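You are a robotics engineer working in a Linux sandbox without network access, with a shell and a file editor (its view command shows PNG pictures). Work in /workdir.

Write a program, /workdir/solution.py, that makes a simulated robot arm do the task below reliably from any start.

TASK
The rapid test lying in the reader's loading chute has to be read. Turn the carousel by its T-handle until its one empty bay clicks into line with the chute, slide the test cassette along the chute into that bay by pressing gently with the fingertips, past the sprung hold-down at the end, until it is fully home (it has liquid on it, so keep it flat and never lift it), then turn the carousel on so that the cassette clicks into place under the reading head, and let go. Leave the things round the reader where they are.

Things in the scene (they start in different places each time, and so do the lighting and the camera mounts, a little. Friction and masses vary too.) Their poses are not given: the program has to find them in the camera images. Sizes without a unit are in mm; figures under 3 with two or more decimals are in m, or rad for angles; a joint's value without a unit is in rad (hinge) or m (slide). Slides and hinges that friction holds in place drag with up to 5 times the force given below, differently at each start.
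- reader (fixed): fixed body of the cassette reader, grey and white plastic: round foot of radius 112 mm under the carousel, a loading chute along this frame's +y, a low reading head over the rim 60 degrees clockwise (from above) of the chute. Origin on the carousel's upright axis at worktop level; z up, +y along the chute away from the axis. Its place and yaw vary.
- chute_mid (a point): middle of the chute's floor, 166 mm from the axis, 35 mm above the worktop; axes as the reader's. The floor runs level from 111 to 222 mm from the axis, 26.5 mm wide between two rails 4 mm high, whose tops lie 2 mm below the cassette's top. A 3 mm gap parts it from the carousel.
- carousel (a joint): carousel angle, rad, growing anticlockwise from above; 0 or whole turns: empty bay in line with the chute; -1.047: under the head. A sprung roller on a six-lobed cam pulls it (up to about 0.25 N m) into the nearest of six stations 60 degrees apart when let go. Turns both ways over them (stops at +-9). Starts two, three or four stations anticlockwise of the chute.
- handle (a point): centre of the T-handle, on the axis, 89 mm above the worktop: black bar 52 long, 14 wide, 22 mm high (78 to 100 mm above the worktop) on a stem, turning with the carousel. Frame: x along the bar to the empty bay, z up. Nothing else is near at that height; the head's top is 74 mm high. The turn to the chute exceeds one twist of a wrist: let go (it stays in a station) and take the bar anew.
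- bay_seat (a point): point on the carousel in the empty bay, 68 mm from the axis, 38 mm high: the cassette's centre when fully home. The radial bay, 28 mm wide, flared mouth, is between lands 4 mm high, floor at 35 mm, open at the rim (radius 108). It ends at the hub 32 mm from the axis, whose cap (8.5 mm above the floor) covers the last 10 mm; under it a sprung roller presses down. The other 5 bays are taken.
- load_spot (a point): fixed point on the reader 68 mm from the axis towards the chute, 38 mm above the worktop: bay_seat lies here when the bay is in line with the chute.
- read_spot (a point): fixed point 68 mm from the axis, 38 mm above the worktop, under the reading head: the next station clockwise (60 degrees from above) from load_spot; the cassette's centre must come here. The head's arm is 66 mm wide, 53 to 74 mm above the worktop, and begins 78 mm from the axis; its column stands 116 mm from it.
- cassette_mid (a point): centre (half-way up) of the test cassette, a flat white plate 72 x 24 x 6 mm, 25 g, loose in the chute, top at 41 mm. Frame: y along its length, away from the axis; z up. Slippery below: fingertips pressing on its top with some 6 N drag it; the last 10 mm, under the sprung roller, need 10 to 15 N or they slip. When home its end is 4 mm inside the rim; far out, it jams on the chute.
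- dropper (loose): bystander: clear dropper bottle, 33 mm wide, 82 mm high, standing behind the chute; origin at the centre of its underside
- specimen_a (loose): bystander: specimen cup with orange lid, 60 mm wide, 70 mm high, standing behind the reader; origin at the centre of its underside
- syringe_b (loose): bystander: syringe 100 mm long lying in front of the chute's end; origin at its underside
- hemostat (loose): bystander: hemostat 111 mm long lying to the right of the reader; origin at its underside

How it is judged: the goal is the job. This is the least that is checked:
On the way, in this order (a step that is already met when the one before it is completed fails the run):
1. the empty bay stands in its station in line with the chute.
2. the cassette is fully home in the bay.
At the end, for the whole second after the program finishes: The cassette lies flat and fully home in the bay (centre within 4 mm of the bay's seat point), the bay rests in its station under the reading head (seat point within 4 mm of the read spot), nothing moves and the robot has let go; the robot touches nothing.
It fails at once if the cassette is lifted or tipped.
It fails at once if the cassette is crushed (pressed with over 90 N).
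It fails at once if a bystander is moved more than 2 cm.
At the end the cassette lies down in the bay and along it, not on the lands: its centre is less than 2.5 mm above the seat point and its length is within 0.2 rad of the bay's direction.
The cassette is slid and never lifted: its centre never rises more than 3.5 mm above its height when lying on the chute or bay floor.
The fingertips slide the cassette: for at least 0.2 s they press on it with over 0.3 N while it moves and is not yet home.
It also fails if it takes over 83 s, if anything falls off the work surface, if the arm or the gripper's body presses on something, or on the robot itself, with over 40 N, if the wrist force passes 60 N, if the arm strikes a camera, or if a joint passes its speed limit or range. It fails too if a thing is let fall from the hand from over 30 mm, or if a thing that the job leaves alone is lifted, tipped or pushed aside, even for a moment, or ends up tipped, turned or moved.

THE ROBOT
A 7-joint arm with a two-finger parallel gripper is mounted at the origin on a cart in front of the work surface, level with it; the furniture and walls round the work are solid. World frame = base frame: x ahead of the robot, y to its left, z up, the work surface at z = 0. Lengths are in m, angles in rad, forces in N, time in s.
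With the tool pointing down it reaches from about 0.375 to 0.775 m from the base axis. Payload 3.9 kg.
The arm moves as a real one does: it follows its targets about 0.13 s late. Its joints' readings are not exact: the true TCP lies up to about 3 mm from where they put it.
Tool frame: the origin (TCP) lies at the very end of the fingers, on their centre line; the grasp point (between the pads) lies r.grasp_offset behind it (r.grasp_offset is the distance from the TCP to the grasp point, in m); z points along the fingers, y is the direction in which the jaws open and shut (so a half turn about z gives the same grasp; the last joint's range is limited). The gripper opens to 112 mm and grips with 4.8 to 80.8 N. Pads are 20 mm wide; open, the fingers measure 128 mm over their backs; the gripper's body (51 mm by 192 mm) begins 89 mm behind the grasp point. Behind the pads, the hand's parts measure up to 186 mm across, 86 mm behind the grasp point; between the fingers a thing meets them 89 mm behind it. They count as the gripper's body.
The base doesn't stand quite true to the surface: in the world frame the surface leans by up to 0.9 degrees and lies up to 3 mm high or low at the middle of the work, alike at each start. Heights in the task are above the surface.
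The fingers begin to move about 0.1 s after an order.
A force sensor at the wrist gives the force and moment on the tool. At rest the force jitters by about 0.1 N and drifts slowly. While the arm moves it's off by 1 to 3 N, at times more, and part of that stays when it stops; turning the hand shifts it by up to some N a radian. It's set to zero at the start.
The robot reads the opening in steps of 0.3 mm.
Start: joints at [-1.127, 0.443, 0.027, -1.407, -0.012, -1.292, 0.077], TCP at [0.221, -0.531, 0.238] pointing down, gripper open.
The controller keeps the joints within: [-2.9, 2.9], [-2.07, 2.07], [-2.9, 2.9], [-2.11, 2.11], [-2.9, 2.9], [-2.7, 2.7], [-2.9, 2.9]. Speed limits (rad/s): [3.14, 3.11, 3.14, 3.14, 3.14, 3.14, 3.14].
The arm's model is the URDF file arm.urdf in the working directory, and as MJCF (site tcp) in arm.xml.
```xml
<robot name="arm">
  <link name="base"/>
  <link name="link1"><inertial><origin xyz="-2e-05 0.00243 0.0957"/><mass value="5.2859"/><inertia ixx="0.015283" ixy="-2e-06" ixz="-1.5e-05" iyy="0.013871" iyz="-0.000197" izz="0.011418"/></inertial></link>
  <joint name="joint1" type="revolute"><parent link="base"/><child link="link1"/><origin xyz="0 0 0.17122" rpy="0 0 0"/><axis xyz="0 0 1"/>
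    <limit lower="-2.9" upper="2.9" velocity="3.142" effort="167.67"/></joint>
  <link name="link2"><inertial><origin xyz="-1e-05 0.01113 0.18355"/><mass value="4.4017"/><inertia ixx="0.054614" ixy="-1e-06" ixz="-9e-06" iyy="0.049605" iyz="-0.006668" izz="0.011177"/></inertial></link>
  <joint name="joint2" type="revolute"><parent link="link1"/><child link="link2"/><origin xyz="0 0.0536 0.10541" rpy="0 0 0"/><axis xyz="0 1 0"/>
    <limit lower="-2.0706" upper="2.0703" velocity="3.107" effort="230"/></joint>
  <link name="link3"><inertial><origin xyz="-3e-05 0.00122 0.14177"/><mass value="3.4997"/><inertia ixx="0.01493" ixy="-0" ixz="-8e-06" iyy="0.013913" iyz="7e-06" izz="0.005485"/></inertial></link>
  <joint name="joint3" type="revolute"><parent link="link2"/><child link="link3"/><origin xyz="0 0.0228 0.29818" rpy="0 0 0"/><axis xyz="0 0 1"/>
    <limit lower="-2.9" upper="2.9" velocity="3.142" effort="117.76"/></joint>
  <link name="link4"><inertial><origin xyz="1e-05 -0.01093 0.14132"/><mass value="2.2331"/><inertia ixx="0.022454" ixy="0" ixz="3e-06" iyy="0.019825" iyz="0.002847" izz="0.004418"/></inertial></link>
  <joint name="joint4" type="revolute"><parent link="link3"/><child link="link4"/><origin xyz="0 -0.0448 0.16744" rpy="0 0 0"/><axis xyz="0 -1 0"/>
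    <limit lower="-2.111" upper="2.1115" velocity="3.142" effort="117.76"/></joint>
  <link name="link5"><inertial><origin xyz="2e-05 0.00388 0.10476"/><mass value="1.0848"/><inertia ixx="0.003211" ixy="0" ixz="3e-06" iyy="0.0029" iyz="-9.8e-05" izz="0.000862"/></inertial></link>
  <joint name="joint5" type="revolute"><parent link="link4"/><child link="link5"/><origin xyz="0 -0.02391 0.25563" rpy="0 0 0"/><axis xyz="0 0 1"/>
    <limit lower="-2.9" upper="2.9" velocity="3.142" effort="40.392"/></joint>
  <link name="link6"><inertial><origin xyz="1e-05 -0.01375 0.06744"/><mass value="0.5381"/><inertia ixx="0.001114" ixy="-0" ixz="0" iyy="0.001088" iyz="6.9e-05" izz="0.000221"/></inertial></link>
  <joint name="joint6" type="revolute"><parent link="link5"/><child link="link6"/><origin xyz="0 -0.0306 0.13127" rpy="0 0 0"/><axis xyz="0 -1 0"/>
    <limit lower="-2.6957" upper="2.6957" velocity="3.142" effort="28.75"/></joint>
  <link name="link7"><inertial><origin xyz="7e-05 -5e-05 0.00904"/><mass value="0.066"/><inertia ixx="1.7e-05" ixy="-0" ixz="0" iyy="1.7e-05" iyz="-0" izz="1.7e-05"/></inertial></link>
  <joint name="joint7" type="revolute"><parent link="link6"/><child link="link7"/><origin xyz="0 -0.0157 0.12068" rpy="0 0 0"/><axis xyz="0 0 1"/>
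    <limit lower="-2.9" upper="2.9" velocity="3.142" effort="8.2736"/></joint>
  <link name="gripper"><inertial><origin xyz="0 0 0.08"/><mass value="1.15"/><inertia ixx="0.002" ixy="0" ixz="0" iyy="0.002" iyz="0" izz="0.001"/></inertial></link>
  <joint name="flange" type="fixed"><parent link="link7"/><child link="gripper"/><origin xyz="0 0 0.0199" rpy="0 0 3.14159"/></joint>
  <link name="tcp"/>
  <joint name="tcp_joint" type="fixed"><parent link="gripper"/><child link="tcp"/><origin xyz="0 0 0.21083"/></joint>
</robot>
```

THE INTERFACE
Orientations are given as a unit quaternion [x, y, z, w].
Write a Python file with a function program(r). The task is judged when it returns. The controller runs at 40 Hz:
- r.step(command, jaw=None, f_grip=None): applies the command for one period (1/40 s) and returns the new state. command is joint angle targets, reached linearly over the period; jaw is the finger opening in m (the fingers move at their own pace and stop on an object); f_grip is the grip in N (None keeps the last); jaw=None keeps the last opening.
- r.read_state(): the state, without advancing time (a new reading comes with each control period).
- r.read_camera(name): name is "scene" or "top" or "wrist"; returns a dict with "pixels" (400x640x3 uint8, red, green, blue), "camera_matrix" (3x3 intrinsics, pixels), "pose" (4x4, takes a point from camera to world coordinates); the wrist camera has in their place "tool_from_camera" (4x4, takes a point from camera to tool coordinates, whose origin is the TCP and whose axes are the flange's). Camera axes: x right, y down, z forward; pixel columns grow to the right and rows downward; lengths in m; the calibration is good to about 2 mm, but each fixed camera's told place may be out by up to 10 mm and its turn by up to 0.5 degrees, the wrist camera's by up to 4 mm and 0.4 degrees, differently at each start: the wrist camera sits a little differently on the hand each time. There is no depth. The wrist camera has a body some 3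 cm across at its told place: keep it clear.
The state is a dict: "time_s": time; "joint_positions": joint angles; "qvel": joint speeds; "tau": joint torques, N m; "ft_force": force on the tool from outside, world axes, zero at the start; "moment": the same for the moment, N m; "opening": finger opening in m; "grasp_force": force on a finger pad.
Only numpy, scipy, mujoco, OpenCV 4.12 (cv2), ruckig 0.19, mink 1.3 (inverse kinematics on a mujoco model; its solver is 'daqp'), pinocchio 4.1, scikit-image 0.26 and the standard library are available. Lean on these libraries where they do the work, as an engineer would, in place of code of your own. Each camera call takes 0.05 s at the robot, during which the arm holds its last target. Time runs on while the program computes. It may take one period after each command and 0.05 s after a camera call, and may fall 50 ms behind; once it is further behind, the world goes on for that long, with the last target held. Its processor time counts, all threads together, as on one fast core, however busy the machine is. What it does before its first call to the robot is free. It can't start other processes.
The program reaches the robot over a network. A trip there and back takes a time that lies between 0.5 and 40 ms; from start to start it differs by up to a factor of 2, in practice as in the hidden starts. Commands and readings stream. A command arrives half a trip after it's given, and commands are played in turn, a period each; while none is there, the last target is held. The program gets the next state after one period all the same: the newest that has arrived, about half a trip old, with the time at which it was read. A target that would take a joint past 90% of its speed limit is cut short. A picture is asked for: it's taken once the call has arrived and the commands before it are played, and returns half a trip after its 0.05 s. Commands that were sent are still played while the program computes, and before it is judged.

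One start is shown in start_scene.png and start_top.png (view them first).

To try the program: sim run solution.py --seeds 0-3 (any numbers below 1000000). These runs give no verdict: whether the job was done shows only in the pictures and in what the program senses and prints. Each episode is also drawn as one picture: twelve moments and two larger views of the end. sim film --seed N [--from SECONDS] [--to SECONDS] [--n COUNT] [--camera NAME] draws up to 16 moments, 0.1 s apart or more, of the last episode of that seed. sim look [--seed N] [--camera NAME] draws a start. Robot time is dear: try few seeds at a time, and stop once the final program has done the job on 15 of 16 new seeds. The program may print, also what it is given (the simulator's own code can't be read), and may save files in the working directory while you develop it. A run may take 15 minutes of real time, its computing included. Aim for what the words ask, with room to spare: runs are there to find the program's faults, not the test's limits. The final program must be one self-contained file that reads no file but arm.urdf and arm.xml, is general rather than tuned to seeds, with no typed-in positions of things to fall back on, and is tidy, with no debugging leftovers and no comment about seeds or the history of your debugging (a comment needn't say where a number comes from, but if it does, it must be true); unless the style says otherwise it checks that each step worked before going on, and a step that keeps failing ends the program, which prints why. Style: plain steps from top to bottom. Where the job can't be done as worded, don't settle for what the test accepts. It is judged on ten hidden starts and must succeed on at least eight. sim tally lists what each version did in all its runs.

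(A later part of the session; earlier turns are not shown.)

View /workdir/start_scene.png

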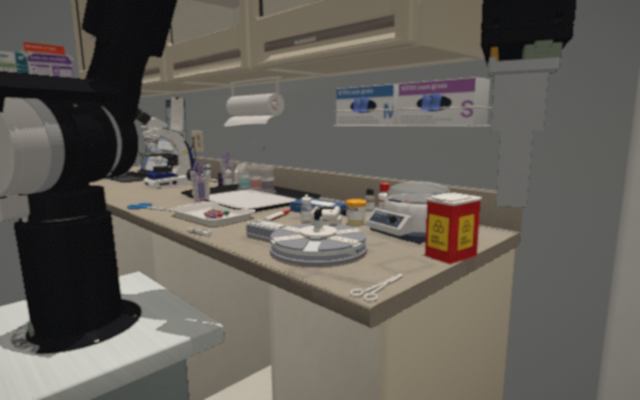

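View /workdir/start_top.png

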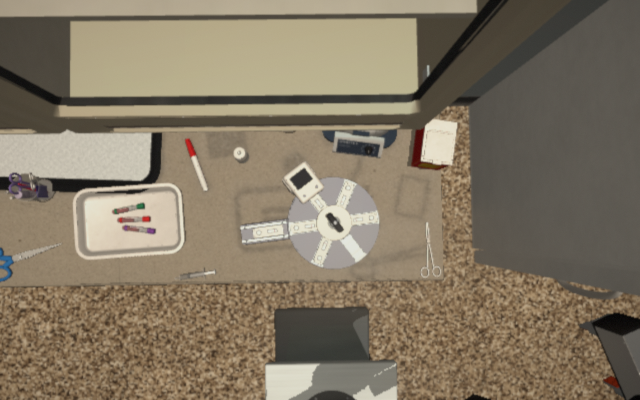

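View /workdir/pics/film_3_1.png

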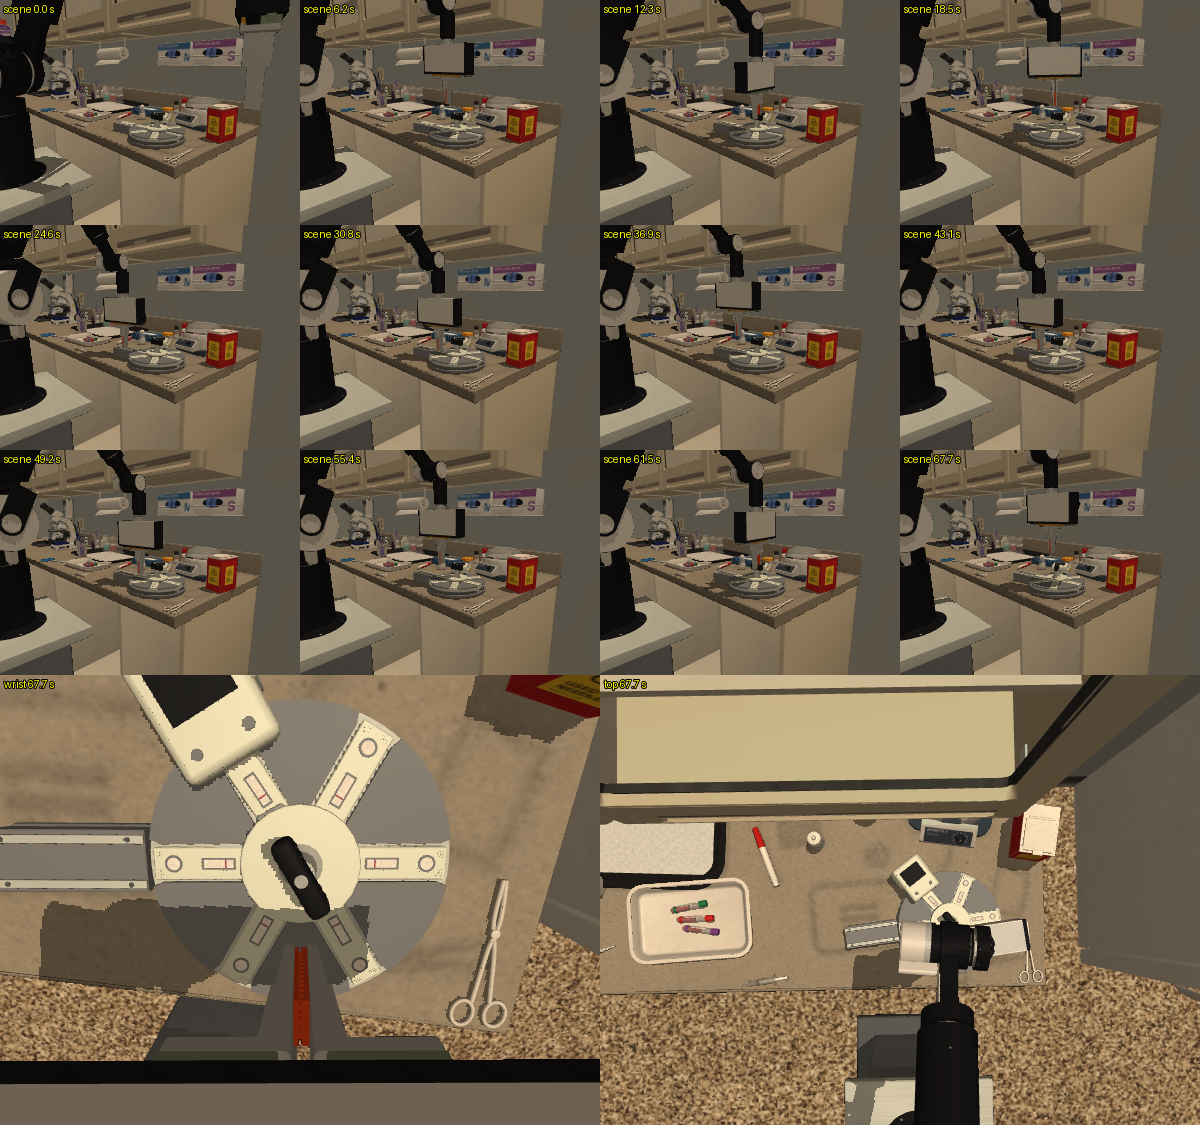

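```bash
cd /workdir; cat > j.py <<'E'
import sys,pickle,numpy as np,mujoco
log,sh=pickle.load(open(sys.argv[1],'rb'))
m=mujoco.MjModel.from_xml_path('arm.xml');d=mujoco.MjData(m)
np.set_printoptions(precision=1,suppress=True,linewidth=220,sign=' ')
t0,t1,n=float(sys.argv[2]),float(sys.argv[3]),int(sys.argv[4])
q0=None
for i in range(0,len(log),n):
    q,s=log[i]
    if t0<=s['time_s']<=t1:
        if q0 is None: q0=q; print(np.round(q,3).tolist())
        d.qpos[:]=s['joint_positions'];mujoco.mj_forward(m,d)
        f=lambda a:' '.join(f'{x:6.1f}' for x in a)
        k=[0,1,2,3,5]
        print(f"{s['time_s']:.2f}",f((q-q0)[k]*1000),'|',f((s['joint_positions']-q0)[k]*1000),'|',f((s['tau']-d.qfrc_bias)[k]),'|',f(s['ft_force']))
E
python3 j.py d/run_479_-60.pkl 21.5 33.3 5; python3 -c "import matplotlib; print(matplotlib.__version__)"
```

```text
[0.288, 0.465, 0.0, -1.932, -0.0, -0.745, 0.144]
21.61    0.0    0.0    0.0    0.0    0.0 |   -0.1  -13.8   -0.1    7.8  -22.4 |    9.6   13.7    6.5   -5.3    1.4 |   -0.1    1.9   -0.1
21.73    0.0    3.2   -0.0   -1.5    4.7 |   -0.1    0.8    0.7    0.6   -1.8 |    9.7    9.5    5.5   -4.9    1.3 |    0.9    2.3    0.5
21.86    0.0    3.2   -0.0   -1.5    4.7 |   -0.1    3.7    0.7   -1.1    3.9 |    9.8   13.4    4.9   -5.5    1.3 |    0.8    2.9    0.5
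21.98    0.0    3.2   -0.0   -1.5    4.7 |   -0.1    3.7    0.7   -1.2    4.7 |    9.9   11.5    4.3   -5.7    1.4 |    0.7    2.9    0.1
22.11    0.0    3.2   -0.0   -1.5    4.7 |   -0.1    3.7    0.7   -1.3    4.7 |   10.0   10.5    3.8   -5.6    1.3 |    0.8    2.9    0.1
22.23    0.0    3.4   -0.0   -1.5    4.9 |   -0.1    3.7    0.7   -1.4    4.7 |   10.1    9.8    3.2   -5.6    1.4 |    0.9    2.8    0.1
22.36    0.0    4.2   -0.0   -1.9    6.1 |   -0.1    3.7    0.7   -1.6    4.7 |   10.2   11.6    2.6   -5.7    1.7 |    0.8    2.8    0.2
22.48    0.0    5.1   -0.0   -2.3    7.4 |   -0.1    3.7    0.7   -1.9    6.4 |   10.4   14.9    2.0   -5.7    1.4 |    0.9    2.7    0.2
22.61    0.0    5.9   -0.0   -2.7    8.6 |   -0.1    3.7    0.7   -2.3    7.5 |   10.5   19.4    1.5   -5.6    1.4 |    0.8    2.9    0.3
22.73    0.0    6.8   -0.0   -3.1    9.8 |   -0.1    5.0    0.7   -2.7    8.8 |   10.6   16.1    0.9   -5.7    1.4 |    0.8    2.5    0.1
22.86    0.0    7.6   -0.0   -3.5   11.1 |   -0.1    6.6    0.7   -3.1   10.0 |   10.7   16.0    0.3   -5.6    1.4 |    1.1    3.0    0.4
22.98    0.0    8.5   -0.0   -3.8   12.3 |   -0.1    7.7    0.7   -3.5   11.2 |   10.8   16.1   -0.3   -5.6    1.4 |    1.0    2.9    0.5
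23.11    0.0    9.3   -0.0   -4.2   13.5 |   -0.1    8.6    0.7   -3.9   12.4 |   10.9   16.2   -0.9   -5.7    1.4 |    0.7    3.1    0.0
23.23    0.0   10.2   -0.0   -4.6   14.8 |   -0.1    9.4    0.7   -4.2   13.6 |   11.0   16.2   -1.4   -5.6    1.4 |    1.0    2.9    0.3
23.36    0.0   11.1   -0.0   -5.0   16.0 |   -0.1   10.3    0.7   -4.6   14.9 |   11.1   16.2   -2.0   -5.7    1.4 |    0.7    2.8    0.3
23.48    0.0   11.9   -0.0   -5.3   17.2 |   -0.1   11.1    0.7   -5.0   16.1 |   11.3   16.2   -2.6   -5.6    1.4 |    0.8    2.8    0.2
23.61    0.0   12.8   -0.0   -5.7   18.5 |   -0.1   12.0    0.7   -5.4   17.3 |   11.4   16.2   -3.2   -5.7    1.4 |    0.8    2.9    0.2
23.73    0.0   13.6   -0.0   -6.1   19.7 |   -0.1   12.8    0.7   -5.7   18.6 |   11.5   16.2   -3.7   -5.6    1.4 |    0.7    2.8   -0.0
23.86    0.0   14.5   -0.0   -6.4   20.9 |   -0.1   13.7    0.7   -6.1   19.8 |   11.6   16.2   -4.3   -5.6    1.4 |    0.8    2.9    0.2
23.98    0.0   15.4   -0.0   -6.8   22.1 |   -0.1   14.6    0.7   -6.5   21.0 |   11.7   16.2   -4.9   -5.6    1.4 |    1.0    3.2    0.2
24.11    0.0   16.2   -0.0   -7.2   23.4 |    0.5   15.4    0.7   -6.8   22.3 |    9.1   16.2   -5.5   -5.6    1.4 |    0.7    2.9    0.1
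24.23    0.0   17.1   -0.0   -7.5   24.6 |    0.7   16.3    0.7   -7.2   23.5 |    9.0   16.2   -6.0   -5.6    1.4 |    0.7    2.9    0.2
24.36    0.0   17.9   -0.0   -7.9   25.8 |    0.7   17.2    0.7   -7.6   24.7 |    8.2   16.2   -6.6   -5.6    1.4 |    0.8    2.6    0.1
24.48    0.0   18.8   -0.0   -8.2   27.1 |    0.7   18.0    0.7   -7.9   25.9 |    7.4   16.2   -7.2   -5.6    1.4 |    1.0    2.9    0.0
24.61    0.0   19.2   -0.0   -8.4   27.6 |    0.7   18.4    0.2   -7.9   26.5 |    6.6   18.8   -6.3   -6.3    1.6 |   -0.0    4.2    6.4
24.73    0.0   19.2   -0.0   -8.4   27.6 |    0.7   18.4    0.0   -7.9   26.7 |    6.6   18.9   -6.4   -6.4    1.7 |   -0.3    4.3    7.0
24.86    0.0   19.2   -0.0   -8.4   27.6 |    0.7   18.4    0.0   -7.9   26.7 |    6.6   18.9   -6.4   -6.4    1.7 |   -0.5    4.2    7.2
24.98    0.0   19.2   -0.0   -8.4   27.6 |    0.7   18.4    0.0   -7.9   26.7 |    6.6   18.9   -6.4   -6.4    1.7 |   -0.5    4.3    7.0
25.11    0.0   19.2   -0.0   -8.4   27.6 |    0.7   18.4    0.0   -7.9   26.7 |    6.6   18.9   -6.4   -6.4    1.7 |   -0.5    4.2    7.1
25.23    0.0   19.2   -0.0   -8.4   27.6 |    0.7   18.4    0.0   -7.9   26.7 |    6.6   18.9   -6.4   -6.5    1.7 |   -0.5    4.3    7.0
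25.36    0.0   19.2   -0.0   -8.4   27.6 |    0.7   18.4    0.0   -7.9   26.7 |    6.6   18.9   -6.4   -6.4    1.7 |   -0.5    4.3    7.0
25.48    0.0   19.2   -0.0   -8.4   27.6 |    0.7   18.4    0.0   -7.9   26.7 |    6.6   18.9   -6.4   -6.4    1.8 |   -0.5    4.2    7.0
25.61   -0.6   19.2   -0.0   -8.5   27.6 |    0.7   18.4    0.0   -7.9   26.7 |    6.3   18.9   -6.4   -6.4    1.7 |   -0.5    4.3    7.2
25.73   -5.1   19.0   -0.0   -8.8   27.8 |    0.7   18.4    0.0   -7.9   26.7 |   -2.4   18.4   -6.4   -6.8    1.8 |   -0.4    4.2    7.1
25.86   -9.9   18.8   -0.0   -9.2   28.0 |    0.7   18.4    0.0   -7.9   26.8 |  -12.9   17.8   -6.4   -7.4    1.8 |   -0.4    4.8    7.0
25.98  -14.7   18.7   -0.0   -9.5   28.1 |   -2.3   18.4    0.0   -7.9   27.9 |  -11.5   17.2   -6.4   -8.0    1.4 |    0.2    4.5    5.9
26.11  -19.4   18.5   -0.0   -9.8   28.3 |   -6.9   18.4    0.0   -8.2   28.5 |  -11.5   16.8   -6.4   -7.9    1.3 |    0.7    5.3    9.4
26.23  -24.2   18.3   -0.0  -10.0   28.3 |  -11.5   18.4    0.0   -8.2   28.6 |  -11.6   16.2   -6.4   -8.2    1.3 |    0.8    5.3    9.8
26.36  -29.0   18.1   -0.0  -10.2   28.3 |  -16.2   18.4    0.0   -8.3   28.6 |  -11.8   15.5   -6.4   -8.3    1.3 |    0.3    5.7   10.8
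26.48  -33.8   17.9   -0.0  -10.3   28.2 |  -20.9   18.4    0.1   -8.4   28.6 |  -11.9   14.7   -6.4   -8.4    1.3 |   -0.2    6.2   11.7
26.61  -38.7   17.6   -0.0  -10.4   28.0 |  -25.7   18.3    0.1   -8.5   28.5 |  -12.1   13.9   -6.4   -8.5    1.2 |   -0.4    6.5   12.6
26.73  -43.5   17.3   -0.0  -10.5   27.8 |  -30.4   18.3    0.1   -8.6   28.5 |  -12.3   13.0   -6.4   -8.5    1.2 |   -1.3    6.4   14.2
26.86  -48.3   17.0   -0.0  -10.5   27.5 |  -35.1   18.3    0.1   -8.7   28.5 |  -12.6   12.1   -6.4   -8.4    1.1 |   -1.9    7.1   15.3
26.98  -53.1   16.7   -0.0  -10.4   27.1 |  -39.8   18.3    0.1   -8.8   28.4 |  -12.8   11.0   -6.4   -8.2    0.9 |   -2.5    7.7   16.3
27.11  -57.9   16.4   -0.0  -10.3   26.7 |  -44.5   18.3    0.1   -8.9   28.3 |  -13.1    9.9   -6.4   -8.0    0.8 |   -3.4    7.4   17.3
27.23  -62.7   16.0   -0.0  -10.2   26.2 |  -49.2   18.3    0.1   -8.9   28.3 |  -13.2    8.8   -6.4   -7.7    0.6 |   -3.9    8.1   17.7
27.36  -67.6   15.7   -0.0  -10.0   25.8 |  -54.0   18.3    0.1   -9.0   28.3 |  -13.3    7.7   -6.4   -7.4    0.4 |   -4.5    8.0   17.5
27.48  -72.4   15.4   -0.0   -9.9   25.2 |  -58.8   18.3    0.1   -9.0   28.2 |  -13.3    6.7   -6.4   -7.1    0.2 |   -4.9    8.0   17.3
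27.61  -77.2   15.1   -0.0   -9.6   24.7 |  -63.6   18.3    0.1   -9.1   28.2 |  -13.2    5.7   -6.4   -6.8   -0.0 |   -4.8    8.2   17.1
27.73  -82.0   14.9   -0.0   -9.4   24.3 |  -68.6   18.3    0.1   -9.1   28.1 |  -12.7    4.9   -6.4   -6.4   -0.1 |   -3.9    7.1   14.5
27.86  -86.9   14.7   -0.0   -9.2   23.9 |  -73.5   18.4    0.1   -9.1   28.1 |  -12.6    4.3   -6.4   -6.0   -0.3 |   -3.6    7.1   13.6
27.98  -91.7   14.6   -0.0   -8.9   23.5 |  -78.4   18.4    0.1   -9.1   28.1 |  -12.4    3.9   -6.4   -5.6   -0.5 |   -3.2    6.4   12.2
28.11  -96.5   14.6   -0.0   -8.6   23.2 |  -83.4   18.4    0.1   -9.1   28.2 |  -12.1    3.7   -6.4   -5.1   -0.6 |   -2.3    6.4   11.2
28.23 -101.3   14.6   -0.0   -8.3   22.9 |  -88.3   18.4    0.0   -9.1   28.2 |  -11.8    3.7   -6.4   -4.7   -0.7 |   -1.7    5.4    9.4
28.36 -106.2   14.7   -0.0   -8.1   22.7 |  -93.3   18.4    0.0   -9.1   28.3 |  -11.5    4.0   -6.4   -4.2   -0.8 |   -0.5    4.7    7.8
28.48 -111.0   14.9   -0.0   -7.8   22.6 |  -98.3   18.4    0.0   -9.1   28.4 |  -11.2    4.4   -6.4   -3.7   -0.9 |    0.3    4.4    6.4
28.61 -115.8   15.1   -0.0   -7.4   22.5 | -103.2   18.4    0.0   -9.1   28.4 |  -10.9    5.1   -6.4   -3.2   -1.0 |    0.8    3.8    5.1
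28.73 -120.7   15.3   -0.0   -7.1   22.5 | -108.9   18.4    0.0   -9.1   28.0 |  -11.9    1.8   -6.4   -1.7   -1.5 |    0.6    4.1    4.0
28.86 -125.5   15.7   -0.0   -6.8   22.4 | -116.8   18.4    0.0   -9.1   25.4 |  -10.6   -2.4   -6.4    0.4   -1.3 |    1.0    3.6    3.2
28.98 -130.3   16.0   -0.0   -6.4   22.5 | -124.1   18.4   -0.0   -9.1   24.0 |  -10.3   -6.0   -6.4    2.8   -1.3 |    0.7    3.4    2.0
29.11 -135.1   16.5   -0.0   -6.0   22.5 | -130.2   18.5   -0.0   -9.1   23.3 |  -10.2   -8.9   -6.4    5.6   -1.3 |    1.1    3.2    0.5
29.23 -140.0   17.0   -0.0   -5.7   22.6 | -135.6   18.5   -0.0   -8.3   22.9 |  -10.2  -10.9   -6.4    5.9   -1.3 |    0.4    3.0   -0.3
29.36 -144.8   17.5   -0.0   -5.2   22.7 | -140.5   18.5   -0.0   -6.7   22.9 |  -10.2  -12.1   -6.4    5.8   -1.3 |    1.1    2.9    0.2
29.48 -149.6   18.0   -0.0   -4.8   22.8 | -145.3   18.5   -0.0   -5.8   22.9 |  -10.3  -12.4   -6.4    5.8   -1.4 |    0.6    2.9    0.1
29.61 -154.4   18.5   -0.0   -4.3   22.8 | -150.1   18.5   -0.0   -5.0   22.9 |  -10.3  -11.8   -6.4    5.8   -1.4 |    1.3    2.8    0.1
29.73 -159.0   19.1   -0.0   -3.8   22.9 | -154.8   18.5   -0.0   -4.4   22.9 |  -10.2  -10.2   -6.4    5.8   -1.4 |    0.8    3.2    0.1
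29.86 -159.7   19.3   -0.0   -3.8   23.2 | -158.8   18.5   -0.0   -4.0   22.9 |   -8.8   -8.4   -6.4    5.8   -1.4 |    1.1    2.8    0.3
29.98 -161.4   19.7   -0.0   -3.7   23.4 | -160.0   18.5   -0.0   -3.9   22.9 |  -10.3   -6.2   -6.4    5.9   -1.2 |    0.9    2.9   -0.1
30.11 -163.6   20.2   -0.0   -3.6   23.7 | -161.5   18.5   -0.0   -3.7   22.9 |  -10.2   -3.0   -6.4    5.8   -1.0 |    0.6    2.8    0.3
30.23 -165.7   20.7   -0.0   -3.4   24.1 | -163.7   18.5   -0.0   -3.6   22.9 |  -10.1    1.1   -6.4    5.8   -0.8 |    0.7    3.0    0.1
30.36 -167.9   21.2   -0.0   -3.3   24.5 | -165.9   18.5   -0.0   -3.4   22.9 |  -10.1    6.2   -6.4    5.8   -0.4 |    1.1    3.0    0.1
30.48 -170.0   21.8   -0.0   -3.2   25.0 | -168.0   18.5   -0.0   -3.3   22.9 |  -10.1   12.3   -6.4    5.8    0.1 |    1.1    3.1    0.1
30.61 -172.1   22.4   -0.0   -3.0   25.4 | -170.2   18.5   -0.0   -3.1   22.9 |  -10.1   19.3   -6.4    5.8    0.6 |    1.0    3.1    0.4
30.73 -174.3   23.0   -0.0   -2.9   25.9 | -172.3   20.1   -0.0   -3.0   22.9 |  -10.1   16.4   -6.4    5.8    1.3 |    0.6    3.2    0.1
30.86 -176.4   23.6   -0.0   -2.7   26.3 | -174.5   22.1   -0.0   -2.9   24.0 |  -10.1   15.9   -6.3    6.0    1.3 |    0.7    2.7    0.2
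30.98 -178.5   24.1   -0.0   -2.5   26.6 | -176.4   22.9    0.0   -2.2   24.7 |  -10.7   18.2   -6.4    4.7    1.6 |    0.5    3.5    4.5
31.11 -180.7   24.5   -0.0   -2.3   26.8 | -178.5   23.3    0.0   -1.7   25.7 |  -10.9   19.2   -6.4    4.2    1.5 |    0.5    4.5    6.6
31.23 -182.8   24.9   -0.0   -2.0   26.9 | -180.5   23.6    0.0   -1.2   26.0 |  -11.0   19.5   -6.4    4.0    1.5 |    0.3    4.9    7.9
31.36 -184.9   25.2   -0.0   -1.8   27.0 | -182.6   23.8    0.0   -0.8   26.2 |  -11.1   19.9   -6.4    3.8    1.5 |    0.4    4.7    8.7
31.48 -187.1   25.5   -0.0   -1.5   27.0 | -184.7   24.1    0.0   -0.4   26.2 |  -11.2   20.1   -6.4    3.6    1.4 |    0.5    5.2    9.1
31.61 -189.2   25.9   -0.0   -1.2   27.0 | -186.8   24.3    0.0   -0.0   26.3 |  -11.2   20.4   -6.3    3.5    1.4 |    0.4    5.0    9.3
31.73 -191.3   26.2   -0.0   -0.8   27.0 | -188.9   24.5    0.0    0.4   26.3 |  -11.3   20.6   -6.4    3.3    1.4 |    0.0    5.1   10.3
31.86 -193.4   26.5   -0.0   -0.5   27.0 | -191.0   24.8    0.0    0.7   26.3 |  -11.3   20.8   -6.4    3.2    1.4 |    0.2    5.2   10.5
31.98 -195.6   26.8   -0.0   -0.2   26.9 | -193.1   25.0    0.0    1.1   26.3 |  -11.4   20.9   -6.4    3.1    1.4 |    0.4    5.6   10.6
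32.11 -197.7   27.0   -0.0    0.2   26.9 | -195.2   25.3    0.0    1.5   26.3 |  -11.4   21.1   -6.4    3.0    1.4 |    0.4    5.5   10.9
32.23 -199.7   27.3   -0.0    0.5   26.8 | -197.3   25.5    0.0    1.9   26.3 |  -11.4   21.2   -6.4    3.0    1.4 |    0.2    5.2   11.4
32.36 -199.7   27.4   -0.0    0.5   26.9 | -199.0   25.7    0.0    2.3   26.3 |  -10.8   21.2   -6.4    2.8    1.4 |    0.2    5.5   11.8
32.48 -199.7   27.4   -0.0    0.5   26.9 | -199.3   25.7    0.0    2.3   26.3 |  -11.2   21.4   -6.4    2.8    1.4 |    0.4    5.7   11.9
32.61 -199.7   27.4   -0.0    0.5   26.9 | -199.3   25.7    0.0    2.3   26.3 |  -11.2   21.5   -6.4    2.8    1.4 |    0.3    5.7   12.2
32.73 -199.7   24.7   -0.0    1.6   23.1 | -199.3   25.8    0.0    2.4   26.3 |  -11.2   16.9   -6.4    3.3    1.0 |   -0.2    5.5   11.6
32.86 -199.7   20.4   -0.0    3.4   17.0 | -199.4   25.8   -0.0    2.6   26.2 |  -11.2    2.9   -6.4    4.9   -1.0 |   -0.7    3.6    7.3
32.98 -199.7   16.1   -0.0    5.2   10.9 | -199.4   25.9   -0.0    3.6   21.9 |  -11.4  -15.5   -6.4    5.9   -1.4 |    0.5    3.0    0.7
33.11 -199.7   11.9   -0.0    7.1    4.8 | -199.4   23.0   -0.0    5.0   13.2 |  -11.9  -19.0   -6.3    6.2   -1.3 |    0.3    2.7   -0.3
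33.23 -199.7    7.8   -0.0    9.0   -1.1 | -199.5   15.7   -0.0    7.2    5.9 |  -10.4  -15.7   -6.3    5.8   -1.4 |    0.8    2.4    0.8
Traceback (most recent call last):
  File "<string>", line 1, in <module>
    import matplotlib; print(matplotlib.__version__)
    ^^^^^^^^^^^^^^^^^
ModuleNotFoundError: No module named 'matplotlib'
```

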